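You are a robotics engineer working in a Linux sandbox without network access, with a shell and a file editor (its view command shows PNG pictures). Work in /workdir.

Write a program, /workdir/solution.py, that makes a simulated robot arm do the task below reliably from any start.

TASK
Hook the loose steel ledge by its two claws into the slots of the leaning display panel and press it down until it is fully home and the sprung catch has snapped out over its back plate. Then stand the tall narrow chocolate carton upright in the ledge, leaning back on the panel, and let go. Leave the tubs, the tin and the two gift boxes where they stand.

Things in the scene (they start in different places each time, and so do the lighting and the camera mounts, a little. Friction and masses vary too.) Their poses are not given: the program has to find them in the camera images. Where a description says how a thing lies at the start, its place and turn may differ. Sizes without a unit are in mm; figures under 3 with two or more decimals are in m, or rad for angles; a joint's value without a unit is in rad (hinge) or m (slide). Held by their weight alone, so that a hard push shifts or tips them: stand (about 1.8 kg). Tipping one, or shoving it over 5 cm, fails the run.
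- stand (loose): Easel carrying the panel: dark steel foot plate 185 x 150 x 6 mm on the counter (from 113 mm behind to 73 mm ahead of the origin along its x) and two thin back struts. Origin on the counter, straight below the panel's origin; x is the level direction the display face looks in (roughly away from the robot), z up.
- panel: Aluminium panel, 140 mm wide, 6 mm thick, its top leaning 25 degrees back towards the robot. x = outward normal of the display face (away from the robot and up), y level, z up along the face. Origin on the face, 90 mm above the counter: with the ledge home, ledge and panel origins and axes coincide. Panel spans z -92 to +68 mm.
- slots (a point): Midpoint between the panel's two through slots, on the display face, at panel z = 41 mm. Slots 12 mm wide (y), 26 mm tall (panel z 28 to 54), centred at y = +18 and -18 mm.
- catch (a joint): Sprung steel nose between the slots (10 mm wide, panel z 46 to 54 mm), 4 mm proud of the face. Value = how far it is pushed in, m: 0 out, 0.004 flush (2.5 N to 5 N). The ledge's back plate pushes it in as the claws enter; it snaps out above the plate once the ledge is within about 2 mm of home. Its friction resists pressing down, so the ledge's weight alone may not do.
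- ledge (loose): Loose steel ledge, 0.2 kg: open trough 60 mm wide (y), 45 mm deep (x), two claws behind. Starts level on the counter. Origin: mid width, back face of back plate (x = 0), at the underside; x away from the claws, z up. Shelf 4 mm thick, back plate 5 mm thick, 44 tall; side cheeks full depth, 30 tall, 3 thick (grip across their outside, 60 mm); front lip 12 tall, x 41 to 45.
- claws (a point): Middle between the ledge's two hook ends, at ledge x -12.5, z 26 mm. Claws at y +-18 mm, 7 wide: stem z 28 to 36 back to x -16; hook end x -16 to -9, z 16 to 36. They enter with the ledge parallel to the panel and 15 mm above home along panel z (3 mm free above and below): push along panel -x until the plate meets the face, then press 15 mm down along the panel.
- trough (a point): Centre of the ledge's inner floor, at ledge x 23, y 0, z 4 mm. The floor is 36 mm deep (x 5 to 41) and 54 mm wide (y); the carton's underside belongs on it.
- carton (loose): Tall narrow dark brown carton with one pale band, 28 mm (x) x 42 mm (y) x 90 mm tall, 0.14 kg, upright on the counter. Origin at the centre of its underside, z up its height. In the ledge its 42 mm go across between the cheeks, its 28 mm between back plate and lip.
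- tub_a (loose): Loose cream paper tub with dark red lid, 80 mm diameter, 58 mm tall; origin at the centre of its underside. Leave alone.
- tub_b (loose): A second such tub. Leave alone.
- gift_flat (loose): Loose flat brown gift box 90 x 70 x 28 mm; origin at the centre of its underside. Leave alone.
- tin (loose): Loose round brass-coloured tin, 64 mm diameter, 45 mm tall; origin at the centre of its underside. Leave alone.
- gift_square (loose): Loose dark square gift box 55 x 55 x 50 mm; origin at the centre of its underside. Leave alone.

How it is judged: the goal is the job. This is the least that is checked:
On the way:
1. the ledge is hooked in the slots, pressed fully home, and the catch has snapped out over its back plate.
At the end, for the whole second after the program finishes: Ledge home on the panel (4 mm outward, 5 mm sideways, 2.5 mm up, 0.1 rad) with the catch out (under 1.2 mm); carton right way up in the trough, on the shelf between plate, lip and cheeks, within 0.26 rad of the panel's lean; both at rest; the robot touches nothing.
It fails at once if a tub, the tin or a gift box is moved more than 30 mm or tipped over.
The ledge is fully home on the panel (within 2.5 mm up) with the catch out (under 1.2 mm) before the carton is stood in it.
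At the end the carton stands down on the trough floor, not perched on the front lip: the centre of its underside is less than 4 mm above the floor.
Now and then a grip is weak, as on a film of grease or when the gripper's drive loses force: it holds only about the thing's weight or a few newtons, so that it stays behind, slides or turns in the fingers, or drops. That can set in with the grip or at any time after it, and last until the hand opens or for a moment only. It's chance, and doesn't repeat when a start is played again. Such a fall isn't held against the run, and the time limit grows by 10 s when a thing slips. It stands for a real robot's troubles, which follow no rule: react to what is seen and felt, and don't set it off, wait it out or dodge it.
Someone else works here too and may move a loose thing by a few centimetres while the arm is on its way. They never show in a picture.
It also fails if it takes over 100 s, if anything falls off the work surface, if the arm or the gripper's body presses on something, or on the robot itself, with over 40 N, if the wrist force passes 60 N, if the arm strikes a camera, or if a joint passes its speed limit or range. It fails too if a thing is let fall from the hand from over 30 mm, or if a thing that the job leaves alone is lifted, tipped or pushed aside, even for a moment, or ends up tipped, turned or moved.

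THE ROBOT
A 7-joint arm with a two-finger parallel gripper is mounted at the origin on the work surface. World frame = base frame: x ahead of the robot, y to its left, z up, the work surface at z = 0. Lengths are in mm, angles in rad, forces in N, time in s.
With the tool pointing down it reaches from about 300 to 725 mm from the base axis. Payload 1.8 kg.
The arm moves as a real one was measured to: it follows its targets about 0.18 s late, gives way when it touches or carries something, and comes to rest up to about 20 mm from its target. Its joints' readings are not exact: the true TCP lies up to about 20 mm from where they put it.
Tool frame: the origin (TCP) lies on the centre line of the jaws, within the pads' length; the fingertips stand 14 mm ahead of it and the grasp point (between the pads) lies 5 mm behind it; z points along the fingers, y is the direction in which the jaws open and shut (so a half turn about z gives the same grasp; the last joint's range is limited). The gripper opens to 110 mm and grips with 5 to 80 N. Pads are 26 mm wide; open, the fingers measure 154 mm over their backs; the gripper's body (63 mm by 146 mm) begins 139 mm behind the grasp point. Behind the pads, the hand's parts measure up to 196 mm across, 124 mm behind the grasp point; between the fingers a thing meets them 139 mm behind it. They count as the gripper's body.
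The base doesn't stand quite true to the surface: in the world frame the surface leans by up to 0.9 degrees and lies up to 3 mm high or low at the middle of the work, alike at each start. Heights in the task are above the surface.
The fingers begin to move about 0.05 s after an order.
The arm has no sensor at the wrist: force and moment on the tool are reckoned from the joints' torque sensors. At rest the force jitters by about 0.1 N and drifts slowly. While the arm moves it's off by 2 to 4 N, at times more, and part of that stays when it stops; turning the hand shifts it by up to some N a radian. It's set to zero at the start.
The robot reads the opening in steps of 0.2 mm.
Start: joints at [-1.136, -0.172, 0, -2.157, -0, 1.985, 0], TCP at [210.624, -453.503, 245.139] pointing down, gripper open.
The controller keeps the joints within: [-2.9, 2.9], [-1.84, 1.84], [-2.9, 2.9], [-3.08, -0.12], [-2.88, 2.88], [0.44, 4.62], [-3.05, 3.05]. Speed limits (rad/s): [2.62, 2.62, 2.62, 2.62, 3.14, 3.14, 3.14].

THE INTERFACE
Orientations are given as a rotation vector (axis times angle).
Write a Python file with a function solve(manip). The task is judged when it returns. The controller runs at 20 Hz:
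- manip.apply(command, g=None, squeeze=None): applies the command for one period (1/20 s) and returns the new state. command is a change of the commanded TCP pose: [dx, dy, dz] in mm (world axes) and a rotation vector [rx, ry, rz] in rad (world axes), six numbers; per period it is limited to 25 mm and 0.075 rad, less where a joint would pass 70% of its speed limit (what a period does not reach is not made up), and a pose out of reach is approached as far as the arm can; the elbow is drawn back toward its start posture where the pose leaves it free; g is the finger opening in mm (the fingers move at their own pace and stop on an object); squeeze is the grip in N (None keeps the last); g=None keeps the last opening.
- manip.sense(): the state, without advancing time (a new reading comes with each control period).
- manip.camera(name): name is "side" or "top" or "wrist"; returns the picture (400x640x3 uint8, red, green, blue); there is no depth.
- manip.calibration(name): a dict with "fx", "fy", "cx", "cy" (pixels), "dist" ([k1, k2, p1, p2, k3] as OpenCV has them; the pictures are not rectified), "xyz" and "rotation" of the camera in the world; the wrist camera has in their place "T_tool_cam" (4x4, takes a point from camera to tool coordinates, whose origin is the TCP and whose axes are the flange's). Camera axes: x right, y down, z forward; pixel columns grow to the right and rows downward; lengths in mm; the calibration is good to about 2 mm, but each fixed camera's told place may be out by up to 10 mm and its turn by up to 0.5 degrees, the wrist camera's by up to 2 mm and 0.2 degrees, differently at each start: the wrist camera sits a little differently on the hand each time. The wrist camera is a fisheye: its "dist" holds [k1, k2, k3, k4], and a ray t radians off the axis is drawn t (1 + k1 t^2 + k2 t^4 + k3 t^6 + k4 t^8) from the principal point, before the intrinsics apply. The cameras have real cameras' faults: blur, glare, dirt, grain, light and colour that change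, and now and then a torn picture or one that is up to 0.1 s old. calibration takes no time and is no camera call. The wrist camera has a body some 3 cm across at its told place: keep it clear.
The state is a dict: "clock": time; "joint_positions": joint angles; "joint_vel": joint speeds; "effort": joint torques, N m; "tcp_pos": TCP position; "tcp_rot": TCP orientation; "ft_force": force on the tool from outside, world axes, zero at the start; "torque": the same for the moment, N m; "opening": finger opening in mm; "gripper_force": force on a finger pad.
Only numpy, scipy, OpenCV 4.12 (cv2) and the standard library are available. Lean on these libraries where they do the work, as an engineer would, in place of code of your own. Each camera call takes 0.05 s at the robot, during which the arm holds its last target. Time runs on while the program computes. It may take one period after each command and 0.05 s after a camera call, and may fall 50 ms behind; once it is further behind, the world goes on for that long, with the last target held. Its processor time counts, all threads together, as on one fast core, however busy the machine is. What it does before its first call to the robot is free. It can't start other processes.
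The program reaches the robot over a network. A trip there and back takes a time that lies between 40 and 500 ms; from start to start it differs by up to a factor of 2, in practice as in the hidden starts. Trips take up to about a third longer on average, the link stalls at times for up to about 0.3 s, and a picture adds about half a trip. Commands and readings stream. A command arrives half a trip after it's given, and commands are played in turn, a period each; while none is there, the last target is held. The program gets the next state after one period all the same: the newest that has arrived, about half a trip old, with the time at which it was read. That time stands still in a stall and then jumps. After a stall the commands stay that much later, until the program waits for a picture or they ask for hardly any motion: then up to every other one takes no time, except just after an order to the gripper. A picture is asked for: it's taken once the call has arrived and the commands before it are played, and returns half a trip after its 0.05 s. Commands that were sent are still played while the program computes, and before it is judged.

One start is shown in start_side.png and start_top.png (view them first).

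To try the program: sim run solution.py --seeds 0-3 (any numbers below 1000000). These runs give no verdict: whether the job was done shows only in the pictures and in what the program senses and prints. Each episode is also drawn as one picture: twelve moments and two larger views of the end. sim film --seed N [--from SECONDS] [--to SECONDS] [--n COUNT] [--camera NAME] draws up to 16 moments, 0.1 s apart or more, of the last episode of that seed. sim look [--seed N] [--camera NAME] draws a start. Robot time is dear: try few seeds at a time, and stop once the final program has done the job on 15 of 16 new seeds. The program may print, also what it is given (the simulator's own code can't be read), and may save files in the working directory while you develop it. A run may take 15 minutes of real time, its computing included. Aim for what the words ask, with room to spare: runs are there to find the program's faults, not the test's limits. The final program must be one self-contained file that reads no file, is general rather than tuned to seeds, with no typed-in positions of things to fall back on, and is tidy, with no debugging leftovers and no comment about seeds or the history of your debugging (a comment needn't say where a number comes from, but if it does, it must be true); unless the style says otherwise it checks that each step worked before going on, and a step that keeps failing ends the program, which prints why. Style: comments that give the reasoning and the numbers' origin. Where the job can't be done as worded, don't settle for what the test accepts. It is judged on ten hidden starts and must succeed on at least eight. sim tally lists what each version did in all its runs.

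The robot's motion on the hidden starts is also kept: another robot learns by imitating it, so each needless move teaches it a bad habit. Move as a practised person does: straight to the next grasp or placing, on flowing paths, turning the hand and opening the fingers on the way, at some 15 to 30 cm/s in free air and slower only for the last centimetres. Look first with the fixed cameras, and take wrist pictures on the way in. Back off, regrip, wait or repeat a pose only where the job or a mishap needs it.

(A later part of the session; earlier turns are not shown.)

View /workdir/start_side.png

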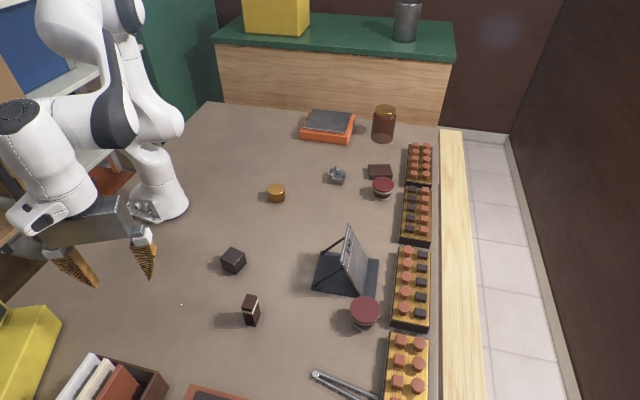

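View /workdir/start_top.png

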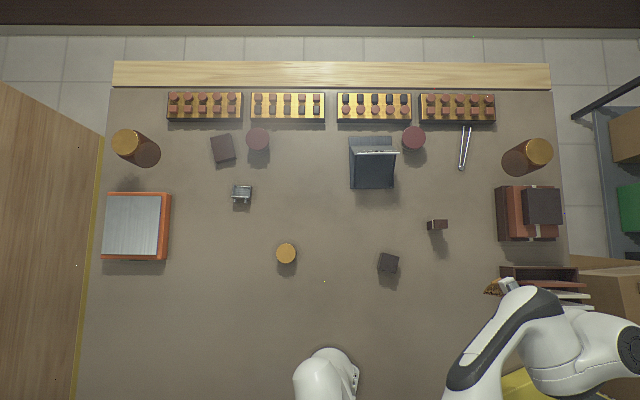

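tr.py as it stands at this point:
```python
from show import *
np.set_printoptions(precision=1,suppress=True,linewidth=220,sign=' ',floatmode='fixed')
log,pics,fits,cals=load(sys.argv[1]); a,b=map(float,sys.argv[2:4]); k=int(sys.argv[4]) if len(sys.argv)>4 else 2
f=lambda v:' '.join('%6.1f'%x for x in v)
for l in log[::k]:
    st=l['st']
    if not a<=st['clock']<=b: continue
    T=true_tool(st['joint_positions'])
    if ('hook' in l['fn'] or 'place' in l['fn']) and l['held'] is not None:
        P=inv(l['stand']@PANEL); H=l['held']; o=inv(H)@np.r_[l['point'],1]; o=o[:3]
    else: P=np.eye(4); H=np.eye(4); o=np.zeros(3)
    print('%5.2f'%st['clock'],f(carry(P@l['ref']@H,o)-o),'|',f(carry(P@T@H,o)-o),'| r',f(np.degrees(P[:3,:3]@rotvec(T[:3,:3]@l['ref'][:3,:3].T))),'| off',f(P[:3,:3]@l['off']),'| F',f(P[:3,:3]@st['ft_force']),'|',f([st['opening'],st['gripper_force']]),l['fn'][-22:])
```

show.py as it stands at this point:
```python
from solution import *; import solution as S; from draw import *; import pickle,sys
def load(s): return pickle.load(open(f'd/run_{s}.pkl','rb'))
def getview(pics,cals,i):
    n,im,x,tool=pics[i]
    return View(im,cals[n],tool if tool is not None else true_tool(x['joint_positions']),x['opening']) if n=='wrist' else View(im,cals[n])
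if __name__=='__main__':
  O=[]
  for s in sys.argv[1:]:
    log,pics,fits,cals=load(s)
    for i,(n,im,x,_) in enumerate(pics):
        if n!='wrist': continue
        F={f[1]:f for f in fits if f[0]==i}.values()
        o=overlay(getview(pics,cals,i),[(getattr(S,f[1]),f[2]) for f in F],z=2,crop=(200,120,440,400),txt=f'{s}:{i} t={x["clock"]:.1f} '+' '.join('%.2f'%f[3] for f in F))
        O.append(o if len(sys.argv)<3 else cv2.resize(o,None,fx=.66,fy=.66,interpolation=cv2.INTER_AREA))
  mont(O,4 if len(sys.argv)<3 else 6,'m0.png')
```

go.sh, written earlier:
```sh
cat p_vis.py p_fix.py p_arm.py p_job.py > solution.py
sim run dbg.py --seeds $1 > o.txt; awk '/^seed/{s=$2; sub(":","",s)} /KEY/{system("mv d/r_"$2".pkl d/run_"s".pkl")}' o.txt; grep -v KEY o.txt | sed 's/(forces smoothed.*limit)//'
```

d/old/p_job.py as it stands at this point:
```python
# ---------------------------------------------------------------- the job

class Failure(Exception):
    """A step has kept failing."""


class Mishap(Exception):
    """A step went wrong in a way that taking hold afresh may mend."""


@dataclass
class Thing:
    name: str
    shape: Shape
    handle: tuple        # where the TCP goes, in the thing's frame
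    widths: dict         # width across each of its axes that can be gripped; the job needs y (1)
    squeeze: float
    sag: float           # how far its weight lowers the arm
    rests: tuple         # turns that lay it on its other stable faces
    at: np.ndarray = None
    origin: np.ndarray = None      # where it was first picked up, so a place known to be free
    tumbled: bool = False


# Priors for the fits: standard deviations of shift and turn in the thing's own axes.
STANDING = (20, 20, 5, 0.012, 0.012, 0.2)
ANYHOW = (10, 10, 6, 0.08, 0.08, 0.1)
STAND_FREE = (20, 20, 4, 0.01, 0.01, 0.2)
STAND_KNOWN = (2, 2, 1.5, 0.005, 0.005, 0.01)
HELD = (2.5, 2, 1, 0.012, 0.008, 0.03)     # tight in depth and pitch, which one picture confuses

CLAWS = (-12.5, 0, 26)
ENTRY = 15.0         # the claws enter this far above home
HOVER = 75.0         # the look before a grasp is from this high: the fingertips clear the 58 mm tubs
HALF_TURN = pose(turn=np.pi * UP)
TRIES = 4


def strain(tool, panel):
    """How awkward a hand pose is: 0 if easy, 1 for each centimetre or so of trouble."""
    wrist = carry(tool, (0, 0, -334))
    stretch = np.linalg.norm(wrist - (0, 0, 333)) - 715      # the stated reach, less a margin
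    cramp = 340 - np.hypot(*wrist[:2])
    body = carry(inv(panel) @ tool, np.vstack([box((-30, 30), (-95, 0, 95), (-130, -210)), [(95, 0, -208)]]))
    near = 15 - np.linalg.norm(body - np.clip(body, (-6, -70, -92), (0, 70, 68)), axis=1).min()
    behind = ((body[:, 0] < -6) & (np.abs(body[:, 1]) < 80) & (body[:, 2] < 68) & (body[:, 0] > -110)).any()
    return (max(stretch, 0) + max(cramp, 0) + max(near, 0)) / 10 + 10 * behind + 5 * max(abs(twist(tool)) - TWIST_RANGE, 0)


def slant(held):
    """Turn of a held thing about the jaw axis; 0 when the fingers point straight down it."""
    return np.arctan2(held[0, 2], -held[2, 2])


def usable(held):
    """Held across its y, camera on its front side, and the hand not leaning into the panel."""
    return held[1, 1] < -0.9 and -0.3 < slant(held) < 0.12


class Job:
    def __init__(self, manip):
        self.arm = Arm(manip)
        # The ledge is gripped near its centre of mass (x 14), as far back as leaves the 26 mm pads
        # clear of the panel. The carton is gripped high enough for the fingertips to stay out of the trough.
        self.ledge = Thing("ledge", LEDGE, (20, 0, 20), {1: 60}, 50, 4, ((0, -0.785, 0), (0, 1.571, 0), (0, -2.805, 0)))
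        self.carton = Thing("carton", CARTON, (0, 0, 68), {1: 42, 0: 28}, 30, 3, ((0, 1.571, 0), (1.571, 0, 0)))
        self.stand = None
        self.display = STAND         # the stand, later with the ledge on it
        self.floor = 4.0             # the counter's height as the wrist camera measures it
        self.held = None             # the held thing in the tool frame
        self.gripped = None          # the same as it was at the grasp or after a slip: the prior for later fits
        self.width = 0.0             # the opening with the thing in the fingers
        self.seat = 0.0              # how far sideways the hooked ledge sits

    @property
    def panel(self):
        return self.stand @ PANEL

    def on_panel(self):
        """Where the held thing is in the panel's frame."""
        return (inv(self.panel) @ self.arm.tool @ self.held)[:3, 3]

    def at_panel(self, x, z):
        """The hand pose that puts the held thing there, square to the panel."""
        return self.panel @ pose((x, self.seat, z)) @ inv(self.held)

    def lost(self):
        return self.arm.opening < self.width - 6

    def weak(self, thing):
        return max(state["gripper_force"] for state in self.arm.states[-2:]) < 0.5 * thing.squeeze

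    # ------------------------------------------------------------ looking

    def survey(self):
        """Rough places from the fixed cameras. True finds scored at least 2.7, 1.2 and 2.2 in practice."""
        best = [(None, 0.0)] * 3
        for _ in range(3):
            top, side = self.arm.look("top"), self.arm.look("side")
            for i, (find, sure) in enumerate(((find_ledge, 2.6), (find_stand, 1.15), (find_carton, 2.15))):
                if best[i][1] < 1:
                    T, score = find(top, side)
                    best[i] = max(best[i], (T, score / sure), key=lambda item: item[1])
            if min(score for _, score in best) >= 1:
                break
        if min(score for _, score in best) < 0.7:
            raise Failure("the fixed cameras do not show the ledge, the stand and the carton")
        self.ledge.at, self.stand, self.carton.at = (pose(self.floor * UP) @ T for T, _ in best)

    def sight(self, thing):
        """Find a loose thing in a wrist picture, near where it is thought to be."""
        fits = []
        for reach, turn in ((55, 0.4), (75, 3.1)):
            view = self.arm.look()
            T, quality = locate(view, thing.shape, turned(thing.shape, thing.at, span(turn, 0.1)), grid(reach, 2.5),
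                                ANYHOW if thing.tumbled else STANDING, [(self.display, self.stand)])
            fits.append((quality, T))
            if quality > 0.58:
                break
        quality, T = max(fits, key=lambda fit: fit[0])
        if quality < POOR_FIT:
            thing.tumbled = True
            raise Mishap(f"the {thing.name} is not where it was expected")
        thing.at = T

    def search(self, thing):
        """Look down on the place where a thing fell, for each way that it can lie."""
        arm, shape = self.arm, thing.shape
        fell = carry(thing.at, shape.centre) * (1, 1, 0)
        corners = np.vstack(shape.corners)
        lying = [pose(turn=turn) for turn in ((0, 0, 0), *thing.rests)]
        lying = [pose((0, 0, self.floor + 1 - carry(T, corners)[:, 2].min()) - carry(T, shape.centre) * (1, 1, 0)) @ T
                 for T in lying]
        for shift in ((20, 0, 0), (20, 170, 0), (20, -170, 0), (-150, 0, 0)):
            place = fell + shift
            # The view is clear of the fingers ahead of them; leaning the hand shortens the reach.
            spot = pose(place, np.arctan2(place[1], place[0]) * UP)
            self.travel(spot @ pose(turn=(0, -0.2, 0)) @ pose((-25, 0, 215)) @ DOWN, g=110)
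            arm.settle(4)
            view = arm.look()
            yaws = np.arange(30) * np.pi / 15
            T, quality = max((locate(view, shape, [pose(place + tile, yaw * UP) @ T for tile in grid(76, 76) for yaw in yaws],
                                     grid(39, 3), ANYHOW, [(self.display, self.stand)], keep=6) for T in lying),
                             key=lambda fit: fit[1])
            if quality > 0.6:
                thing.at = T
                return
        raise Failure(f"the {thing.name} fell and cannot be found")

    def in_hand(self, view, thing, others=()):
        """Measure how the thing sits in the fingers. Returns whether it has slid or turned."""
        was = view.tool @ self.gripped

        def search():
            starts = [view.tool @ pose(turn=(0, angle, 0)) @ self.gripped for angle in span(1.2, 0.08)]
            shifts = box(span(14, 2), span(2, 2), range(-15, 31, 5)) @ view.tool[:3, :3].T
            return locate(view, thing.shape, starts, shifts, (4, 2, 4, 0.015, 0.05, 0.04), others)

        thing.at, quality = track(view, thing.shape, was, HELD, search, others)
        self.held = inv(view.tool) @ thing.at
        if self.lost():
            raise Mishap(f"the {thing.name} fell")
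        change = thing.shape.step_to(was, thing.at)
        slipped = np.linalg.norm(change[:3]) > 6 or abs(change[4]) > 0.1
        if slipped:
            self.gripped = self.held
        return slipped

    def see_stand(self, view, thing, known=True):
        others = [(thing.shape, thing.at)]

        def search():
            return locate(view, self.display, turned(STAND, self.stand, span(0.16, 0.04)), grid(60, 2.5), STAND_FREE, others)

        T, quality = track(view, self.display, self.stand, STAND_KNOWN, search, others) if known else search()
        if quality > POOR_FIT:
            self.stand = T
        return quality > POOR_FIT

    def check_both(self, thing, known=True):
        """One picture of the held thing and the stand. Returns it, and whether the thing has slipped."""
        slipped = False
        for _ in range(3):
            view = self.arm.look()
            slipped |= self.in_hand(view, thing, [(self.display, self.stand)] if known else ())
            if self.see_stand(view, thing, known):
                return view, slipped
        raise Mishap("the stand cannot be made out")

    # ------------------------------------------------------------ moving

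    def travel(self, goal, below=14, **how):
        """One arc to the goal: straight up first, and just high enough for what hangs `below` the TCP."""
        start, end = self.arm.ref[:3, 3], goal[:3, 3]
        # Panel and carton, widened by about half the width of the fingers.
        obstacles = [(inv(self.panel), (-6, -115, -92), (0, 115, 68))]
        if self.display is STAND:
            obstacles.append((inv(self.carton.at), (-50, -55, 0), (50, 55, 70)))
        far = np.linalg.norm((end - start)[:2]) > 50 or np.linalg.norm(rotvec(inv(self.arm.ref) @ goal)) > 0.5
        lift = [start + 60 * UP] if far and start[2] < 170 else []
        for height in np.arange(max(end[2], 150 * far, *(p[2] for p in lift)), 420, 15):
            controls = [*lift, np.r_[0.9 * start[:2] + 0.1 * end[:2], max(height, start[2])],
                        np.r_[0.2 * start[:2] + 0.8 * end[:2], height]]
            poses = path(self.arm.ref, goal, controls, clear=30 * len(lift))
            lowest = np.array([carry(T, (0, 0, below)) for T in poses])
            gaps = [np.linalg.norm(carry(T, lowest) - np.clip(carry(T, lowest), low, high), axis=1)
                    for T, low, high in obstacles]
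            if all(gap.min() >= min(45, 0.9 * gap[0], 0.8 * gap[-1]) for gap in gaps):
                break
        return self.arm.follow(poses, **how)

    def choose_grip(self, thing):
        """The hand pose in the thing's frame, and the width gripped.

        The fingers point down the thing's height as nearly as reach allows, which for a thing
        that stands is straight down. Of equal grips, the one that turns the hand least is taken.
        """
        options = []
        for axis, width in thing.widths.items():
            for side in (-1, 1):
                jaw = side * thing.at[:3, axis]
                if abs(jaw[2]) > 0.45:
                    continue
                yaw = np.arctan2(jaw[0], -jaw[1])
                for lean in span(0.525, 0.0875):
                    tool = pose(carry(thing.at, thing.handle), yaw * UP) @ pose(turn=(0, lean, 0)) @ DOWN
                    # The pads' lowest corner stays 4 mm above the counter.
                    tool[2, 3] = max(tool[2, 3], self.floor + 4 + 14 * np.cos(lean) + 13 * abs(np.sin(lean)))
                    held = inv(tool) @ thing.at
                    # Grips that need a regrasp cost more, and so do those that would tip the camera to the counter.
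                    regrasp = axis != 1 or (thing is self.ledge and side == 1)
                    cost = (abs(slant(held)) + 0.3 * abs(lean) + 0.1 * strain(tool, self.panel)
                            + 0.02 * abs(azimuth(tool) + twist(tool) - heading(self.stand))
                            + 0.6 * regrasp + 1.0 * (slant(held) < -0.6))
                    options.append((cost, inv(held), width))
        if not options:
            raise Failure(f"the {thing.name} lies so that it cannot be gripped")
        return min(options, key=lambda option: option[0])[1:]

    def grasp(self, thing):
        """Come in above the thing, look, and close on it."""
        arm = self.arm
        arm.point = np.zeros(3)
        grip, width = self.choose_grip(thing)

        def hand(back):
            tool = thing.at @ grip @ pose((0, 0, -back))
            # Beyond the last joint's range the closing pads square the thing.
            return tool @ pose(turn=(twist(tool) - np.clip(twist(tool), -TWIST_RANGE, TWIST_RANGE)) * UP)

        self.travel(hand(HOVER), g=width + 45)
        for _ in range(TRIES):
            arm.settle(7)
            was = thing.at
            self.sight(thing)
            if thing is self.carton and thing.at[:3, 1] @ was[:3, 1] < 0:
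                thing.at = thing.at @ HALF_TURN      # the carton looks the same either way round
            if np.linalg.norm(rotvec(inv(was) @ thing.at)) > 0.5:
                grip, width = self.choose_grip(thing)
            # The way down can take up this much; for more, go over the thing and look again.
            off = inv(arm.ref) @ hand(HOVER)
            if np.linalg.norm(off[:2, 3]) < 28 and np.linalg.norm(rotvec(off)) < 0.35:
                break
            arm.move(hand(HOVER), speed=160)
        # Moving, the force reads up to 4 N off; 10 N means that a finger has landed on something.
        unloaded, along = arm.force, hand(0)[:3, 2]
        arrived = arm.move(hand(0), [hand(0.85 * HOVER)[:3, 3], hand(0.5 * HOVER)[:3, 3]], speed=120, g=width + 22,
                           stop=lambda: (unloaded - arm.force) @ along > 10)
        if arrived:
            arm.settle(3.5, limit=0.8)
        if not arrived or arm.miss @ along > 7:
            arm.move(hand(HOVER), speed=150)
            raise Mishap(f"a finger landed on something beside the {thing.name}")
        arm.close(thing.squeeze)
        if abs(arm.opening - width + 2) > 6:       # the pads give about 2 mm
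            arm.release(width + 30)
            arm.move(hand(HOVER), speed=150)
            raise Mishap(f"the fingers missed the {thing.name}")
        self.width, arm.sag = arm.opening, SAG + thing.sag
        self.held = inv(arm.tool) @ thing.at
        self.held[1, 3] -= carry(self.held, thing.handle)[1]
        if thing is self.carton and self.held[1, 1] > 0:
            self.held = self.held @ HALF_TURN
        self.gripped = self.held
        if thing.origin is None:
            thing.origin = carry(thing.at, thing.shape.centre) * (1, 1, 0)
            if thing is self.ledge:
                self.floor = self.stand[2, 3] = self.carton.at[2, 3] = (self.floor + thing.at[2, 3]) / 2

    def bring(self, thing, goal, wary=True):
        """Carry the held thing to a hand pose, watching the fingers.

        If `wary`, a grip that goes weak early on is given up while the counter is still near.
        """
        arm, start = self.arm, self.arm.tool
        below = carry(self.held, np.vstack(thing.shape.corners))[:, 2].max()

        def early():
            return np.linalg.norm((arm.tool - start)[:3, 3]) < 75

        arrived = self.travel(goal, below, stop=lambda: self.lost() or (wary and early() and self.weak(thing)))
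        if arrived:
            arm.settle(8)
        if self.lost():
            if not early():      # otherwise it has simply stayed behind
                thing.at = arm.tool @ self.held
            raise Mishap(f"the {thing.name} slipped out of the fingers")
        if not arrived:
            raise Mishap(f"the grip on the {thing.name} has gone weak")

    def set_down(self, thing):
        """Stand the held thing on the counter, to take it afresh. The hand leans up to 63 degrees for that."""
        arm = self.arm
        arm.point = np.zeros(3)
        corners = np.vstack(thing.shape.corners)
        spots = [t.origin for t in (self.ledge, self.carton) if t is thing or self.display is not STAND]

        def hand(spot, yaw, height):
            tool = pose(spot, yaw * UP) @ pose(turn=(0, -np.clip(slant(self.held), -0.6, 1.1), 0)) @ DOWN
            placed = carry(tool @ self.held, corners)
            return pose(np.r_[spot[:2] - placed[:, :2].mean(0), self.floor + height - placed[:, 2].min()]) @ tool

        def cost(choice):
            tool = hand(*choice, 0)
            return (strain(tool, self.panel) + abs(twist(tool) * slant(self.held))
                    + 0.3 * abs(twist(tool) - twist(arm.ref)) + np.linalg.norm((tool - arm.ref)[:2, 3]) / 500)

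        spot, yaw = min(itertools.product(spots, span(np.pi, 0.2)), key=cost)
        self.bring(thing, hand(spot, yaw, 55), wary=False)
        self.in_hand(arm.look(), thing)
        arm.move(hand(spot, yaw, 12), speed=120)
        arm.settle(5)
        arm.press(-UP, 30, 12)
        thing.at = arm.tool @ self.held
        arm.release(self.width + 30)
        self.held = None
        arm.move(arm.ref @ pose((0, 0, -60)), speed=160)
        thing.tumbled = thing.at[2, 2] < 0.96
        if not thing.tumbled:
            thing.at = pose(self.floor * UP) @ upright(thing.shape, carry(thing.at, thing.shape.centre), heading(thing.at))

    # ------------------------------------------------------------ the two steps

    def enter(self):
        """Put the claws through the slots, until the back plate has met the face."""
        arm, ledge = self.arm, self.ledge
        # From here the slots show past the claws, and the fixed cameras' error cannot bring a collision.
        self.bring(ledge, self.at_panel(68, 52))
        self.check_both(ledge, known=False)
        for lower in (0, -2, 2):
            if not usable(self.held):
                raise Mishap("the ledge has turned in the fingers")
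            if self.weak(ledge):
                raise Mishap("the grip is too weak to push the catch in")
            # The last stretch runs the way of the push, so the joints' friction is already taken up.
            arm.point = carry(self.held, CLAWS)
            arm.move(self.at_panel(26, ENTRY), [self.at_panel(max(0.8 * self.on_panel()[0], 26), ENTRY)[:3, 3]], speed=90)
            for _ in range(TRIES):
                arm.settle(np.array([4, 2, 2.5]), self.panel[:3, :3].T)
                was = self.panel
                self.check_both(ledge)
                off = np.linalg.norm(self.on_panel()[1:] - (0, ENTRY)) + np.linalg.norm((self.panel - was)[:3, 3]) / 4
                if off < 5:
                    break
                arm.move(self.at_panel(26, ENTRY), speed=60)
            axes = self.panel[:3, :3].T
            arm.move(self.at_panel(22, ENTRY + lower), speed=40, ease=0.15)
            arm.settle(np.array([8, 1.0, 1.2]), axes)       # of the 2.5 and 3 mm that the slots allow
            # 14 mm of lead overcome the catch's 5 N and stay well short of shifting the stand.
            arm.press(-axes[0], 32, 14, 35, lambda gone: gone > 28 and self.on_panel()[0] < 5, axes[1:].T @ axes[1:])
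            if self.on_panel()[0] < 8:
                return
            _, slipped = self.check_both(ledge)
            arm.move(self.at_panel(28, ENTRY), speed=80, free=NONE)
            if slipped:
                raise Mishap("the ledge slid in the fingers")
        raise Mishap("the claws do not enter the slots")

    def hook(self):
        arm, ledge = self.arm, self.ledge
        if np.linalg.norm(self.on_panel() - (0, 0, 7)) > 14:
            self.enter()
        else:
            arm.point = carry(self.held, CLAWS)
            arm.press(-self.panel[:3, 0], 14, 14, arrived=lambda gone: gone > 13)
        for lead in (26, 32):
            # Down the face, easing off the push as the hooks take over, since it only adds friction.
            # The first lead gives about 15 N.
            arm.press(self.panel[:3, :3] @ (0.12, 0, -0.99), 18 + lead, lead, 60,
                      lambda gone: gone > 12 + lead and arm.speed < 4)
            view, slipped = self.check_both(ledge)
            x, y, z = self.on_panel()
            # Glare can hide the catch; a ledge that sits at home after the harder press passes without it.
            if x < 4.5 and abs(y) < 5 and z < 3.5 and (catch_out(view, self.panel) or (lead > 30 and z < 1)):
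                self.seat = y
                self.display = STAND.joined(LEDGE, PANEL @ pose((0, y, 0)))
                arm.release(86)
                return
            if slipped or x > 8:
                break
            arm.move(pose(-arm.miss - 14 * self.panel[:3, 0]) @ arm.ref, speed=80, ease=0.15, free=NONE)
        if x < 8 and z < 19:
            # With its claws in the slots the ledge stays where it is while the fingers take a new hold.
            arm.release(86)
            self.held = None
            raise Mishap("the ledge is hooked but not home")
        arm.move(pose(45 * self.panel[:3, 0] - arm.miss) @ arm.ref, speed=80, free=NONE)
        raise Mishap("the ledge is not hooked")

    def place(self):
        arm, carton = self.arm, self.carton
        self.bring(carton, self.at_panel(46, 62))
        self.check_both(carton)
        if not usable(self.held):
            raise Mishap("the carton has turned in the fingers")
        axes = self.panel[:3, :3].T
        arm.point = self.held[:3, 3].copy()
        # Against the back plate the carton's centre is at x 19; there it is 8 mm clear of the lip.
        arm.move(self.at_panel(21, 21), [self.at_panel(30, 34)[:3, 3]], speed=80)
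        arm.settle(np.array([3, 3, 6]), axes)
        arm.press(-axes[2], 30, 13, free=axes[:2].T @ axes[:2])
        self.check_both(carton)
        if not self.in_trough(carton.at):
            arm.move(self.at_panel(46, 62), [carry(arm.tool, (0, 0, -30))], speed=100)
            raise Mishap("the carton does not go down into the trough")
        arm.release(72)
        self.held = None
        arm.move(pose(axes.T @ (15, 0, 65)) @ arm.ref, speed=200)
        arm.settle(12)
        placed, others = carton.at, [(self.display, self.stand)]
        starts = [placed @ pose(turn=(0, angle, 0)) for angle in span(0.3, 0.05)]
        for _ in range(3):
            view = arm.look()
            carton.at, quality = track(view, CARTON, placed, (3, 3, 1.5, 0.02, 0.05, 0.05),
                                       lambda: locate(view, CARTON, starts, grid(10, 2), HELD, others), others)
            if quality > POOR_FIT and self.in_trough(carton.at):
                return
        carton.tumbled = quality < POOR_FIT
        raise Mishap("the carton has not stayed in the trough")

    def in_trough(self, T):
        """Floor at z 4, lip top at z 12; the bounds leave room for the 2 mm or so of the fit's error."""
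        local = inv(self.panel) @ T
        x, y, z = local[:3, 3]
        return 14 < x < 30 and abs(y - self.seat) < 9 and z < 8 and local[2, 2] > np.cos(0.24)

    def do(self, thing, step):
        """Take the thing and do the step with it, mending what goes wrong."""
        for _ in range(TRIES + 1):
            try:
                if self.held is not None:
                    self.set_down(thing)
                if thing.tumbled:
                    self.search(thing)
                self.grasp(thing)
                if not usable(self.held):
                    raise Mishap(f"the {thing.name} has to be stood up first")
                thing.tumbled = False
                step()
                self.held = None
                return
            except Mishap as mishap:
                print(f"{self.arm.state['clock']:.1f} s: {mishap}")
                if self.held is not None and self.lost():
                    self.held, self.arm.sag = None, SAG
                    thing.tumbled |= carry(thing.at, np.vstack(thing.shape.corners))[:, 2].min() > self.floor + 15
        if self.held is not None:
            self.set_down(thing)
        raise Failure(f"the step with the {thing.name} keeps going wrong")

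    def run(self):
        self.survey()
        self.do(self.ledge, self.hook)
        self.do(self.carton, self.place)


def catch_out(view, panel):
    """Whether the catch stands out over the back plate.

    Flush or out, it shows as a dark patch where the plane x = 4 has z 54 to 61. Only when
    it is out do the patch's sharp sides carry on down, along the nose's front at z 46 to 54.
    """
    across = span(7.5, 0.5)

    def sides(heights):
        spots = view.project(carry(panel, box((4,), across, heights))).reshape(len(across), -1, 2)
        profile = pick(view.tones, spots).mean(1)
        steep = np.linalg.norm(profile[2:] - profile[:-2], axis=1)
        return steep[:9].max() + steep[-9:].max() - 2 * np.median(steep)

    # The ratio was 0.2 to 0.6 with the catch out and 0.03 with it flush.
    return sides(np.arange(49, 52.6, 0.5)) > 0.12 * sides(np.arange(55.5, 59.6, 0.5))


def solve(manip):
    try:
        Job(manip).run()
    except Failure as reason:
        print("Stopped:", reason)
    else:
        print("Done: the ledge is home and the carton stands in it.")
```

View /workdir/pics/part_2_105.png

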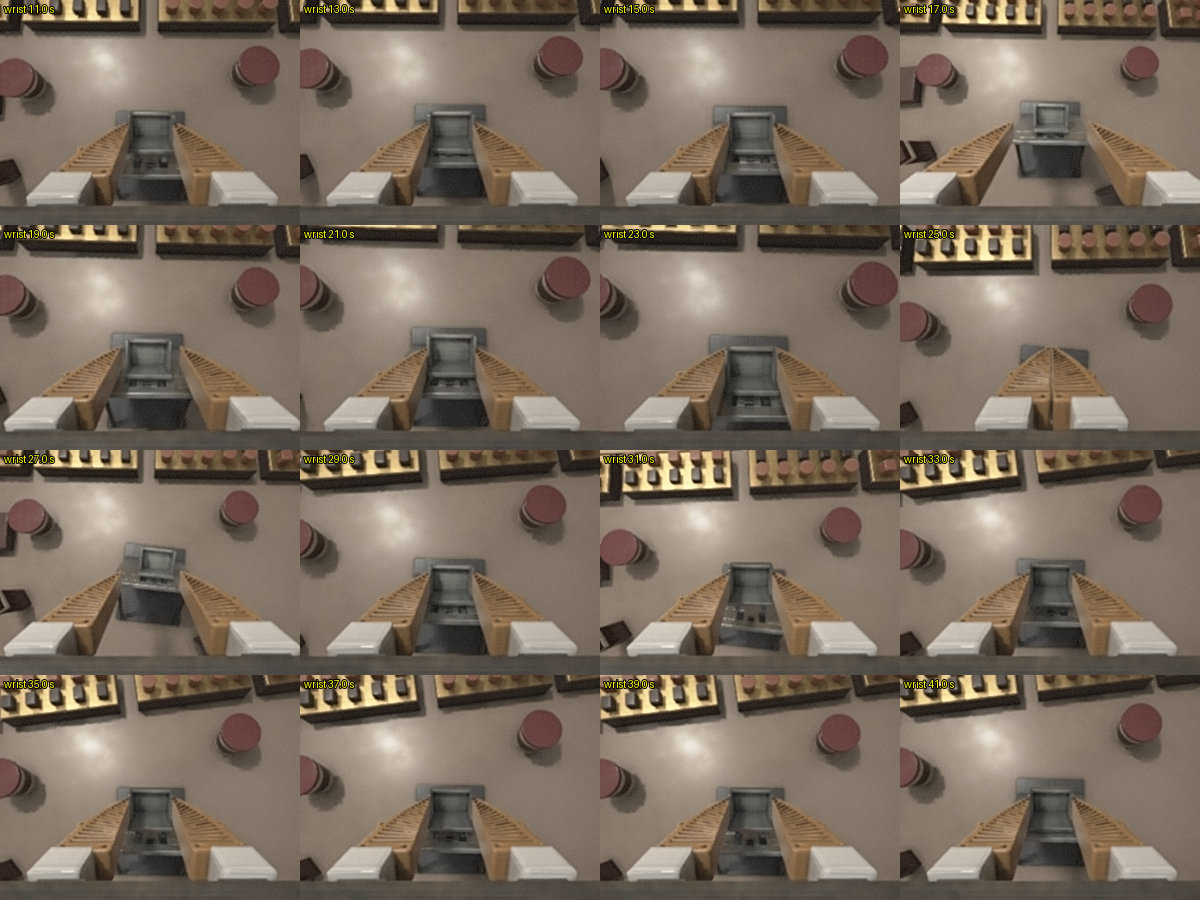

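```bash
cd /workdir && sh go.sh 105-105; python tr.py 105 10.5 17 3
```

```text
seed 105: ran (27.56 s, 0.68 s of it while the program computed)
  peaks : {'wrist_N': 12.12, 'joint_speed': 0.51}; upsets: ['ledge was moved 29 mm at 2.1 s']
  printed:
          find_ledge [ 531.3 -396.5] 3.83
          find_stand [564.7   8. ] 1.64
          find_carton [511. 303.] 2.66
      3.5 2 LEDGE [ 548.8 -400.6    3.7] [ 0.4 -0.  30.9] q=0.81 111ms 
      8.3 3 LEDGE [604.3  10.8 168. ] [22.5  0.4  1.8] q=0.71 24ms held [-19.1   2.4  22.4] -0.5
      8.4 3 STAND [558.3 -10.6   6.9] [0.1 0.1 0.1] q=0.81 136ms rel [71.9 21.6 44.7] [1.  2.  1.4]
     10.1 4 LEDGE [574.6 -10.2 118.1] [22.7  0.3 -0.2] q=0.73 16ms held [-19.2   2.6  22.7] -0.6
     10.1 4 STAND [559.  -10.6   7.4] [0.3 0.1 0.3] q=0.81 13ms rel [23.3  0.6 11.9] [-0.   1.9 -0.5]
     13.8 5 LEDGE [559.5 -11.3  94.4] [24.2 -0.2  0.2] q=0.63 154ms held [-19.3   3.1  23.2] -0.6
     13.8 5 STAND [559.5  -9.9   7.8] [0.5 0.3 0. ] q=0.77 17ms rel [-0.8 -0.9 -3.4] [-0.4  0.4  0.4]
          catch_out True
     16.8 6 CARTON [500.7 288.7   5.8] [ -0.3  -0.1 124.3] q=0.85 109ms 
     21.4 7 CARTON [572.9 -17.3 167.8] [25.5  0.7 -0.2] q=0.76 24ms held [-1.1 -0.7 69.4] 0.6
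     21.4 7 STAND [559.4 -11.1   7.6] [ 0.6  0.5 -0.3] q=0.75 23ms rel [43.4 -4.7 57.2] [ 0.3 -0.8  0. ]
     24.6 8 CARTON [577.8 -11.8 106.6] [28.4  0.2 -0.7] q=0.77 15ms held [-0.7 -0.2 69.2] 0.3
     24.6 8 STAND [559.6 -10.6   6.5] [ 0.6  0.8 -0.2] q=0.72 30ms rel [21.6  0.2  0.9] [-0.7 -4.1 -0.2]
     26.2 9 CARTON [575.3 -11.1 108.5] [27.5  0.4  0.2] q=0.79 21ms 
    Done: the ledge is home and the carton stands in it.
seed 105 drawn, picture: /workdir/pics/film_76_105.png
1 run
10.62   22.0    0.0   15.0 |   23.7   -0.0   13.7 | r    0.0    1.8   -0.6 | off    0.8   -0.1    2.5 | F   -6.1   -0.9   -1.7 |   57.9   50.4 hook/enter/settle
10.77   20.2    0.0   15.0 |   23.6    0.2   14.7 | r    0.0    1.8   -0.6 | off    0.6   -0.2    2.8 | F   -5.2   -2.0   -1.8 |   57.9   50.4 hook/enter/press
10.93   15.0    0.0   15.0 |   23.5    0.3   15.3 | r    0.0    1.7   -0.6 | off    0.6   -0.3    2.8 | F   -5.0   -1.3   -1.7 |   57.9   50.4 hook/enter/press
11.07    9.7    0.0   15.0 |   21.8    0.2   15.3 | r    0.1    1.8   -0.6 | off    0.6   -0.4    2.7 | F   -4.5   -2.0   -0.2 |   57.9   50.4 hook/enter/press
11.12    6.7    0.0   15.0 |   20.7    0.1   15.1 | r    0.0    1.8   -0.6 | off    0.6   -0.4    2.7 | F   -4.6   -2.2   -1.8 |   57.9   50.4 hook/enter/press
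11.37    6.7    0.0   15.0 |   12.4   -0.5   13.8 | r   -0.0    1.9   -0.6 | off    0.6   -0.4    2.7 | F   -4.8   -1.7   -0.1 |   57.9   50.4 hook/enter/press
11.53    1.4    0.0   15.0 |    8.3   -0.6   13.7 | r   -0.1    1.9   -0.6 | off    0.6   -0.2    3.1 | F   -5.1   -1.9    0.5 |   57.9   50.4 hook/enter/press
11.68   -3.8    0.0   15.0 |    7.2   -0.6   14.3 | r   -0.1    1.9   -0.6 | off    0.6    0.0    3.6 | F   -4.3   -1.8   -0.6 |   57.9   50.4 hook/enter/press
11.72   -6.9    0.0   15.0 |    7.1   -0.6   14.4 | r   -0.1    1.9   -0.6 | off    0.6    0.2    3.7 | F   -4.0   -1.2   -0.9 |   57.9   50.4 hook/enter/press
11.97   -7.5    0.0   14.0 |    4.1   -0.2   15.0 | r   -0.1    1.9   -0.6 | off    0.6    0.3    3.8 | F   -5.0    0.7   -1.8 |   57.9   50.4 hook/press
12.10   -6.5    0.0    6.1 |    2.7   -0.0   15.4 | r   -0.1    1.5   -0.6 | off    0.6    0.3    3.8 | F   -2.0   -2.0   -4.0 |   57.9   50.4 hook/press
12.27   -5.4    0.0   -2.8 |    2.5    0.0   15.7 | r   -0.1    1.0   -0.5 | off    0.6    0.3    3.8 | F   -1.4   -2.4   -4.0 |   57.9   50.4 hook/press
12.42   -4.4    0.0  -11.3 |    2.5    0.0   15.6 | r   -0.1    0.9   -0.5 | off    0.6    0.3    3.8 | F   -1.2   -1.6   -2.9 |   57.9   50.4 hook/press
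12.47   -4.4    0.0  -11.5 |    2.5    0.0   15.5 | r   -0.1    0.8   -0.5 | off    0.6    0.3    3.8 | F   -1.9   -1.8   -1.1 |   57.9   50.5 hook/press
12.72   -4.2    0.0  -13.0 |    2.7    0.1   12.2 | r   -0.2    0.4   -0.6 | off    0.6    0.3    3.8 | F   -3.5   -0.5    0.6 |   57.9   50.5 hook/press
12.88   -3.5    0.0  -18.5 |    1.7    0.1    5.6 | r   -0.2    0.3   -0.6 | off    0.6    0.3    3.8 | F   -2.2   -1.1    0.5 |   57.9   50.5 hook/press
13.03   -2.8    0.0  -24.6 |    0.8    0.1    0.7 | r   -0.2    0.2   -0.6 | off    0.6    0.3    3.8 | F   -2.1   -2.0    1.0 |   57.9   50.6 hook/press
13.18   -2.5    0.0  -26.7 |   -0.3    0.2   -1.2 | r   -0.1    0.3   -0.6 | off    0.6    0.3    3.8 | F   -4.4    0.1    1.1 |   57.9   50.4 hook/press
13.32   -2.3    0.0  -28.6 |   -0.2    0.2   -2.5 | r   -0.1    0.2   -0.5 | off    0.6    0.3    3.8 | F   -5.5   -1.8   11.9 |   57.9   50.5 hook/press
13.94   -1.4   -0.9  -13.1 |   -0.6   -0.8   -3.3 | r   -0.1    0.2   -0.5 | off    0.7    0.3    3.8 | F   -6.1   -2.0   14.7 |   57.9   50.5 ease/relax/move/follow
14.09   -0.6   -0.8   -3.3 |   -0.4   -0.8   -3.2 | r   -0.1    0.2   -0.5 | off    0.7    0.3    3.7 | F   -7.3   -2.3   12.4 |   57.9   50.5 hook/release
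14.24   -0.6   -0.8   -3.3 |   -0.1   -0.9   -2.7 | r   -0.1    0.2   -0.5 | off    0.6    0.3    3.7 | F   -5.5   -1.8    3.7 |   64.6    0.0 hook/release
14.39  567.5   -8.1  124.2 |  568.9   -8.4  126.6 | r    0.1   -0.0   -0.5 | off   -1.2    0.3    3.5 | F   -4.3   -0.3   -2.4 |   84.9    0.0 grasp/travel/follow
14.54  567.5   -8.0  130.9 |  569.3   -8.3  127.7 | r    0.1   -0.2   -0.3 | off   -1.8    0.4    3.2 | F   -5.6   -1.8   -3.2 |   86.8    0.0 grasp/travel/follow
14.68  567.2   -6.4  150.2 |  569.3   -8.2  127.7 | r    0.1   -0.8    1.2 | off   -2.3    0.5    3.0 | F   -6.9   -1.4   -2.7 |   87.0    0.0 grasp/travel/follow
14.84  564.8    6.4  175.4 |  569.0   -7.7  130.1 | r   -0.1   -2.1    5.3 | off   -2.6    0.6    3.0 | F   -7.2   -2.2   -4.2 |   87.0    0.0 grasp/travel/follow
14.99  559.2   37.5  183.2 |  567.6   -4.5  143.7 | r   -0.2   -3.2    9.9 | off   -2.6    0.5    2.8 | F   -4.0   -1.4   -5.0 |   87.0    0.0 grasp/travel/follow
15.14  552.8   72.6  183.6 |  565.5   11.0  169.0 | r   -0.5   -4.2   12.8 | off   -2.4    0.3    2.7 | F   -3.4   -3.4   -1.8 |   87.0    0.0 grasp/travel/follow
15.28  546.1  109.4  183.4 |  558.3   41.5  185.7 | r   -1.3   -5.0   14.7 | off   -2.2    0.3    2.3 | F   -3.5   -4.0    0.3 |   87.0    0.0 grasp/travel/follow
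15.44  539.4  146.7  182.1 |  545.2   80.1  190.2 | r   -2.2   -4.9   15.0 | off   -1.9    0.3    1.9 | F   -3.0   -1.4   -0.6 |   87.0    0.0 grasp/travel/follow
15.59  532.6  183.8  179.3 |  534.1  114.3  190.3 | r   -3.1   -4.8   15.1 | off   -1.6    0.3    1.6 | F   -2.6    0.3    1.0 |   87.0    0.0 grasp/travel/follow
15.73  525.9  220.8  174.2 |  527.4  147.4  189.2 | r   -3.7   -4.7   15.6 | off   -1.3    0.3    1.3 | F   -3.3   -0.4   -1.5 |   87.0    0.0 grasp/travel/follow
15.89  519.4  256.6  166.0 |  522.9  184.0  185.8 | r   -4.3   -4.4   15.3 | off   -1.0    0.3    1.0 | F   -0.7    0.7    0.4 |   87.0    0.0 grasp/travel/follow
16.03  514.2  285.2  155.9 |  520.3  215.8  180.1 | r   -4.9   -4.0   14.4 | off   -0.8    0.3    0.8 | F   -1.0   -2.0    1.3 |   87.0    0.0 grasp/travel/follow
16.19  511.6  299.7  148.7 |  516.1  252.9  169.8 | r   -3.7   -3.0   10.3 | off   -0.6    0.2    0.6 | F    0.3   -0.1    1.2 |   87.0    0.0 grasp/travel/follow
16.34  511.0  302.9  146.9 |  511.5  281.7  157.9 | r   -2.1   -1.7    5.6 | off   -0.4    0.2    0.4 | F    0.6   -0.4    0.6 |   87.0    0.0 grasp/travel/follow
16.48  511.0  303.0  146.8 |  508.7  295.0  148.9 | r   -1.3   -0.6    2.8 | off    0.0    0.3    0.4 | F   -0.5    0.9   -0.6 |   87.0    0.0 grasp/settle
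16.89  511.0  303.0  146.8 |  513.9  298.3  147.9 | r   -0.6   -0.4    1.2 | off    0.7    0.7    0.9 | F   -1.0   -1.1   -0.6 |   87.0    0.0 grasp/move/follow
```

```bash
cd /workdir && cat > ed8.py <<'E'
def rep(a,b):
    global s
    assert s.count(a)==1,(s.count(a),a); s=s.replace(a,b)
s=open('p_job.py').read()
a=s.index('    def hook('); b=s.index('    def place(')
s=s[:a]+'''    def press_home(self):
        """Press the ledge down the face. Returns whether it was measured at home, and whether the catch is out."""
        arm, ledge = self.arm, self.ledge
        for lead in (26, 32):
            # The push eases off as the hooks take over, since it only adds friction.
            # The first lead gave up to 27 N, depending on the arm's posture.
            arm.press(self.panel[:3, :3] @ (0.12, 0, -0.99), 18 + lead, lead, 60,
                      lambda gone: gone > 12 + lead and arm.speed < 4)
            view, slipped = self.check_both(ledge)
            x, y, z = self.on_panel()
            out = catch_out(view, self.panel)
            # A hand that has gone well past home has slid on the ledge, or the claws have missed the slots.
            if slipped or x > 8 or z < -6.5:
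                return False, out
            flat = x < 4.5 and abs(y) < 5 and np.linalg.norm(rotvec(inv(self.panel) @ ledge.at)) < 0.08
            # Glare can hide the catch; a ledge that sits at home after the harder press passes without it.
            if flat and z < 3.5 and (out or (lead > 30 and z < 1)):
                return True, True
            arm.move(pose(-arm.miss - 14 * self.panel[:3, 0]) @ arm.ref, speed=80, ease=0.15, free=NONE)
        return False, out and z < 3.5

    def hook(self):
        """Hang the held ledge in the slots, press it home and let go."""
        arm, ledge = self.arm, self.ledge
        if ledge.at[2, 3] < self.floor + 70:
            self.enter()
        else:
            # Taken afresh where it hangs, it only has to be laid flat on the face.
            self.check_both(ledge)
            arm.point = carry(self.held, CLAWS)
            arm.move(self.at_panel(-8, self.on_panel()[2]), speed=30, free=NONE)
        home, out = self.press_home()
        x, y, z = self.on_panel()
        y = np.clip(y, -2.5, 2.5)        # all the side play that the slots have
        if not home:
            # A pull too light to tip the stand tells whether it is safe to let go. It goes on until
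            # either the ledge is clear of the panel or slipping fingers are clear of the ledge.
            arm.relax()
            arm.press(self.panel[:3, 0], 55, 13, 50)
            if self.on_panel()[0] > x + 42:
                raise Mishap("the ledge is not hooked")
        arm.release(86)
        if not out:      # a hooked ledge lets the catch out only at home
            self.held, ledge.at = None, self.panel @ pose((0, y, np.clip(z, 0, ENTRY)))
            raise Mishap("the ledge is hooked but not home")
        self.seat, self.display = y, STAND.joined(LEDGE, PANEL @ pose((0, y, 0)))

'''+s[b:]
open('p_job.py','w').write(s)
E
python ed8.py; python - <<'E'
import pickle,json
k=lambda s:'%d'%abs(pickle.load(open(f'/workdir/d/fix_{s}.pkl','rb'))['top'][1]['xyz'][0]*1e4)
json.dump({k(15):['hook/press_home',2,'weak']},open('/workdir/inject.json','w'))
E
sh go.sh 15-15; python tr.py 15 14 21 4
cat > t18.py <<'E'
from show import *
import types
exec(open('mkset.py').read().split("print(len(D)")[0])
out=[]
for d in D:
    v=View(d['im'],d['cal'],d['tool'],d['op']); sh=getattr(S,d['name']); h=(20,0,20) if sh is LEDGE else (0,0,68)
    oth=[] if d['first'] else [(STAND if sh is LEDGE else STAND.joined(LEDGE,PANEL),d['stand'])]; was=v.tool@d['g']
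    near=max((refine(v,sh,was,was,HELD,oth,b) for b in ((2.,1.),(5.,2.5,1.))),key=lambda f:f[1])
    T,q=locate(v,sh,[v.tool@pose(turn=(0,a,0))@d['g'] for a in span(1.2,.08)],box(span(10,2),span(2,2),range(-15,11,5))@v.tool[:3,:3].T,(4,2,4,.015,.05,.04),oth)
    sl=np.linalg.norm(carry(T,h)-carry(was,h)); c=sh.step_to(was,near[0])
    out.append((round(q-.007*sl-near[1],3),d['s'],d['i'],d['name'],round(near[1],2),round(sl,1),round(np.linalg.norm(c[:3]),1)))
print(len(out)); [print(o) for o in sorted(out)[::-1][:10]]; print(sorted(out,key=lambda o:-o[-1])[:5])
E
python t18.py
```

```text
seed 15: ran (47.89 s, 5.86 s of it while the program computed)
  peaks : {'wrist_N': 16.85, 'joint_speed': 0.53}
  printed:
          find_ledge [519.9 242.1] 2.70
          find_stand [544.2  64.5] 1.56
          find_carton [ 375. -192.] 2.73
      5.4 2 LEDGE [525.7 235.    9.7] [ -1.   -0.  131.2] q=0.68 84ms 
     11.1 3 LEDGE [578.2  55.4 170.9] [ 23.   -1.1 -15.7] q=0.76 19ms held [-19.3  -0.7  19. ] 0.5
     11.2 3 STAND [547.4  62.3   8. ] [  0.    0.3 -16. ] q=0.79 89ms rel [59.5  2.7 52.6] [-1.1  1.4  0.9]
     13.2 4 LEDGE [565.7  56.7 122.9] [ 22.8  -0.4 -15.3] q=0.76 14ms held [-19.4  -0.8  19.4] 0.4
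     13.2 4 STAND [548.   61.6   8.6] [  0.3   0.4 -15.8] q=0.82 11ms rel [27.3  0.9 13.9] [-0.6  1.8  0.8]
    INJECT weak 14.85
     16.7 5 LEDGE [547.2  58.9  96.7] [ 18.6   0.1 -15.8] q=0.68 95ms held [-21.1  -0.8  12.1] 6.7
     16.7 5 STAND [547.9  61.2   8.6] [  0.2   0.5 -15.9] q=0.84 12ms rel [-0.5 -1.7 -1.8] [-0.3  6.3  0.2]
          catch_out True
     20.5 6 CARTON [ 379.1 -199.9    6.4] [ 0.2  0.  -4.2] q=0.79 47ms 
     25.0 7 CARTON [558.4  54.  171. ] [ 25.3  -0.3 -16.2] q=0.70 22ms held [ 3.2 -0.4 70.8] -0.9
     25.0 7 STAND [547.3  62.8   8.6] [  0.4   0.5 -15.9] q=0.79 24ms rel [43.4 -4.1 59.5] [-0.8 -0.8  0.1]
     27.6 8 CARTON [563.6  58.3 112.5] [ 28.2  -0.2 -15. ] q=0.44 97ms held [ 5.5 -0.3 69.3] -1.5
     27.6 8 STAND [546.7  62.3   8.1] [  0.2   0.4 -15.8] q=0.64 114ms rel [22.   1.4  5.5] [-0.1 -4.3  1. ]
     29.5 9 CARTON [560.4  57.3 129.9] [  8.9   0.6 -15.5] q=0.50 49ms 
     29.7 10 CARTON [561.5  53.9 117.5] [  9.1  -0.5 -15.8] q=0.48 76ms 
     29.9 11 CARTON [560.1  55.  127.2] [  8.9  -0.2 -16.2] q=0.50 65ms 
    29.9 s, carton: the carton has not stayed in the trough
     30.5 12 CARTON [561.4  57.4 128.6] [  9.    1.2 -15.6] q=0.49 81ms 
     30.8 13 CARTON [565.1  54.3 123.3] [  8.7   0.9 -15.9] q=0.55 79ms 
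     32.4 14 CARTON [571.1  54.6 124.1] [  9.8   1.6 -16. ] q=0.28 55ms 
     32.7 15 CARTON [511.5  69.8 107.8] [ 10.3   1.4 164.3] q=0.48 298ms 
    32.5 s, carton: the carton is not where it was expected
     34.0 16 CARTON [560.9  57.5 130.8] [  8.4   1.6 -15.7] q=0.49 90ms 
     34.2 17 CARTON [564.5  54.4 123.4] [  6.9   0.4 -16.8] q=0.44 56ms 
     34.5 18 CARTON [558.2  58.4 129.6] [  6.2   1.5 -15.3] q=0.46 53ms 
     36.2 19 CARTON [563.7  44.9   8. ] [ -2.3  -0.2 -15. ] q=0.48 342ms 
     36.8 19 CARTON [592.9  27.6  23.7] [-57.2   1.1  74.3] q=0.36 436ms 
     37.0 19 CARTON [599.9  24.2  26.4] [ -0.6  57.3 135.2] q=0.31 298ms 
     39.1 20 CARTON [566.2 103.8   6.2] [-7.1 -0.1 91.7] q=0.34 595ms 
     39.7 20 CARTON [632.1  95.7  19.6] [-56.8   7.6 165.3] q=0.40 603ms 
     40.2 20 CARTON [599.3  36.5  47.4] [-5.1 56.6 18.9] q=0.36 554ms 
     42.9 21 CARTON [593.9   6.2   9. ] [ -6.4  -0.6 -15.7] q=0.50 500ms 
     43.2 21 CARTON [603.8 -13.6  16.9] [-56.5  -8.2 164.1] q=0.44 322ms 
     43.5 21 CARTON [602.3 -21.9  24.3] [  -8.7   56.4 -163.4] q=0.44 309ms 
     46.1 22 CARTON [543.3  70.8   7.8] [  0.   0. 168.] q=0.00 265ms 
     46.3 22 CARTON [578.9  74.3  17.1] [-57.3   0.5 107.4] q=0.32 284ms 
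     46.5 22 CARTON [542.2 -14.2  28.6] [-0.3 57.3  9.3] q=0.50 299ms 
    Stopped: the carton fell and cannot be found
seed 15 drawn, picture: /workdir/pics/film_77_15.png
1 run
14.03   15.0    0.0   15.0 |   24.0   -0.0   14.9 | r   -0.5    1.7    0.7 | off    0.7    0.8    2.8 | F   -3.0   -0.3   -1.1 |   57.9   50.1 hook/enter/press
14.25    9.3    0.0   15.0 |   21.9   -0.3   15.2 | r   -0.6    1.6    0.7 | off    0.7    0.9    2.8 | F   -1.0   -0.8    0.5 |   57.9   50.1 hook/enter/press
14.45    3.7   -0.0   15.0 |   15.3   -0.8   14.5 | r   -0.6    1.6    0.7 | off    0.7    1.1    2.7 | F   -1.2    0.7    0.8 |   57.9   50.1 hook/enter/press
14.65   -3.3   -0.0   15.0 |    9.5   -1.3   14.1 | r   -0.6    1.7    0.7 | off    0.7    1.6    3.1 | F   -1.9   -0.3    0.1 |   57.9   50.1 hook/enter/press
14.85   -7.0   -0.0   14.0 |    3.9   -1.0   14.4 | r   -0.6    1.7    0.7 | off    0.7    2.1    3.5 | F   -1.5   -1.1   -0.6 |   57.9   50.1 hook/press_home/press
15.05   -5.6   -0.0    3.1 |    3.0    0.1   16.2 | r   -0.4    1.2    0.6 | off    0.7    2.1    3.5 | F    0.2   -1.4   -1.1 |   59.6   51.6 hook/press_home/press
15.24   -4.2   -0.0   -8.8 |    2.2    0.3   15.8 | r   -0.5    0.9    0.6 | off    0.7    2.1    3.5 | F   -2.5   -0.9    0.6 |   59.6   49.4 hook/press_home/press
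15.43   -3.6   -0.0  -14.0 |    1.3   -0.1   11.1 | r   -0.5    0.5    0.6 | off    0.7    2.1    3.5 | F    0.8   -1.0    2.8 |   59.6   50.0 hook/press_home/press
15.65   -2.5   -0.0  -23.2 |    0.8   -1.2    1.4 | r   -0.2    0.2    0.4 | off    0.7    2.1    3.4 | F    1.3    0.5    2.5 |   59.6   50.0 hook/press_home/press
15.85   -1.9    0.0  -27.7 |    1.1   -1.8   -1.7 | r   -0.4    0.1    0.4 | off    0.7    2.1    3.4 | F   -2.1   -0.7    9.2 |   59.6   50.2 hook/press_home/press
16.04   -1.8   -0.0  -28.6 |    1.3   -1.9   -4.8 | r   -0.6   -0.2    0.4 | off    0.7    2.1    3.4 | F   -2.7   -1.9    9.0 |   59.6   50.0 hook/press_home/press
16.25   -1.8   -0.0  -28.6 |    1.4   -1.8   -8.3 | r   -0.6   -0.0    0.5 | off    0.7    2.1    3.4 | F   -1.5   -1.7    8.7 |   59.8   50.1 hook/press_home/press
16.45   -1.8   -0.0  -28.6 |    1.4   -1.8   -9.1 | r   -0.6    0.0    0.5 | off    0.7    2.1    3.4 | F   -3.3   -2.1   10.2 |   59.8   50.0 hook/press_home/press
16.93    1.6   -1.6   -0.6 |    1.6   -1.6   -0.6 | r   -0.6    0.0    0.5 | off    0.7    2.1    3.4 | F   -3.2   -2.1   10.3 |   59.8   50.0 hook/relax/move/follow
17.12    9.1   -1.6   -0.6 |    2.1   -1.1    0.1 | r   -0.3    0.3   -0.1 | off    0.7    2.1    3.4 | F   -5.4   -2.6    4.1 |   59.6   49.8 hook/press
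17.32   15.2   -1.6   -0.6 |    2.2   -1.0    0.3 | r   -0.0    0.6   -0.2 | off    0.7    2.1    3.4 | F   -6.0   -1.8    2.4 |   59.6   49.8 hook/press
17.52   15.5   -1.6   -0.6 |    2.5   -0.9    0.9 | r    0.0    1.0   -0.3 | off    0.7    2.1    3.4 | F   -6.5   -2.0    0.7 |   59.6   49.9 hook/press
17.73    5.8   -1.1    0.6 |    2.6   -0.9    1.0 | r   -0.0    1.0   -0.3 | off    0.7    2.1    3.4 | F   -7.0   -1.4    0.6 |   59.6   49.9 ease/relax/move/follow
17.91    2.6   -0.9    1.0 |    2.5   -0.8    1.0 | r   -0.0    1.0   -0.3 | off    0.7    2.1    3.4 | F   -5.7   -2.3    0.7 |   59.6    5.0 hook/release
18.11  560.8   54.9  120.2 |  561.6   56.7  120.3 | r    0.4    0.7   -0.1 | off   -0.2    1.9    3.3 | F   -2.7   -0.3    2.9 |   84.5    0.0 grasp/travel/follow
18.33  560.3   54.3  139.3 |  562.0   57.3  121.7 | r    0.2    0.1   -0.2 | off   -0.7    1.1    2.8 | F   -2.3   -1.0    0.6 |   87.0    0.0 grasp/travel/follow
18.52  551.3   42.3  179.8 |  562.9   57.4  124.8 | r    0.1   -2.3   -1.6 | off   -1.1    0.5    2.6 | F   -2.2    0.7   -1.3 |   87.0    0.0 grasp/travel/follow
18.72  523.0    4.7  199.0 |  561.0   52.1  146.7 | r   -0.3   -4.2   -3.0 | off   -1.1    0.3    2.3 | F   -3.2    1.6   -0.7 |   87.0    0.0 grasp/travel/follow
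18.93  492.0  -36.5  204.1 |  545.7   23.3  190.0 | r   -0.8   -5.3   -3.3 | off   -1.0    0.4    1.9 | F   -2.8    2.0    0.2 |   87.0    0.0 grasp/travel/follow
19.13  460.8  -77.9  203.3 |  516.8  -22.9  209.4 | r   -1.0   -5.7   -3.6 | off   -1.0    0.4    1.5 | F   -0.8   -0.0    2.8 |   87.0    0.0 grasp/travel/follow
19.32  430.1 -118.8  195.7 |  485.3  -63.6  209.7 | r   -1.0   -5.8   -3.7 | off   -0.9    0.5    1.1 | F   -1.6    1.3    1.8 |   87.0    0.0 grasp/travel/follow
19.53  401.0 -157.5  179.0 |  451.4 -106.1  203.2 | r   -0.7   -5.6   -3.7 | off   -0.9    0.5    0.8 | F   -2.0   -1.2    1.8 |   87.0    0.0 grasp/travel/follow
19.73  381.0 -184.0  158.6 |  420.3 -142.9  192.2 | r    0.2   -5.1   -3.3 | off   -0.8    0.5    0.6 | F   -3.7   -0.1    1.8 |   87.0    0.0 grasp/travel/follow
19.93  375.2 -191.7  150.2 |  394.2 -173.7  175.2 | r    0.5   -3.4   -2.1 | off   -0.9    0.6    0.3 | F   -1.8    1.0    3.2 |   87.0    0.0 grasp/travel/follow
20.13  375.0 -192.0  149.8 |  379.3 -187.7  157.9 | r    0.6   -1.0   -1.2 | off   -0.9    1.0   -0.1 | F   -1.4   -0.5    2.8 |   87.0    0.0 grasp/settle
20.54  375.0 -192.0  149.8 |  375.5 -189.5  151.6 | r    0.0    0.2   -0.7 | off   -0.7    1.0   -0.4 | F   -1.5   -1.1    2.6 |   87.0    0.0 grasp/move/follow
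20.73  376.1 -194.4  145.4 |  375.2 -190.2  151.8 | r   -0.0    0.2   -0.4 | off   -0.9    0.2   -1.1 | F   -2.5   -1.3    2.7 |   68.9    0.0 grasp/move/follow
20.93  378.0 -198.4  127.5 |  373.4 -193.3  151.3 | r   -0.2    0.4    0.7 | off   -1.0    0.1   -1.2 | F   -4.9   -1.5    3.1 |   64.2    0.0 grasp/move/follow
97
(np.float64(0.158), 20, 5, 'LEDGE', 0.6, np.float64(5.7), np.float64(1.7))
(np.float64(0.138), 20, 6, 'LEDGE', 0.54, np.float64(7.7), np.float64(2.2))
(np.float64(0.117), 20, 8, 'LEDGE', 0.54, np.float64(7.2), np.float64(1.9))
(np.float64(0.114), 20, 7, 'LEDGE', 0.53, np.float64(7.3), np.float64(1.9))
(np.float64(0.102), 20, 9, 'LEDGE', 0.6, np.float64(6.4), np.float64(1.8))
(np.float64(0.019), 6, 6, 'LEDGE', 0.63, np.float64(2.7), np.float64(2.2))
(np.float64(0.016), 23, 9, 'CARTON', 0.77, np.float64(4.4), np.float64(1.4))
(np.float64(0.003), 22, 3, 'LEDGE', 0.7, np.float64(1.2), np.float64(1.2))
(np.float64(0.003), 8, 5, 'LEDGE', 0.74, np.float64(1.1), np.float64(0.6))
(np.float64(0.001), 12, 3, 'LEDGE', 0.68, np.float64(1.3), np.float64(0.9))
[(np.float64(-0.008), 20, 4, 'LEDGE', 0.64, np.float64(5.0), np.float64(4.0)), (np.float64(-0.147), 105, 5, 'LEDGE', 0.63, np.float64(16.6), np.float64(2.9)), (np.float64(-0.007), 105, 3, 'LEDGE', 0.71, np.float64(3.5), np.float64(2.7)), (np.float64(-0.019), 105, 4, 'LEDGE', 0.73, np.float64(2.9), np.float64(2.7)), (np.float64(-0.092), 14, 5, 'LEDGE', 0.66, np.float64(14.1), np.float64(2.5))]
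```

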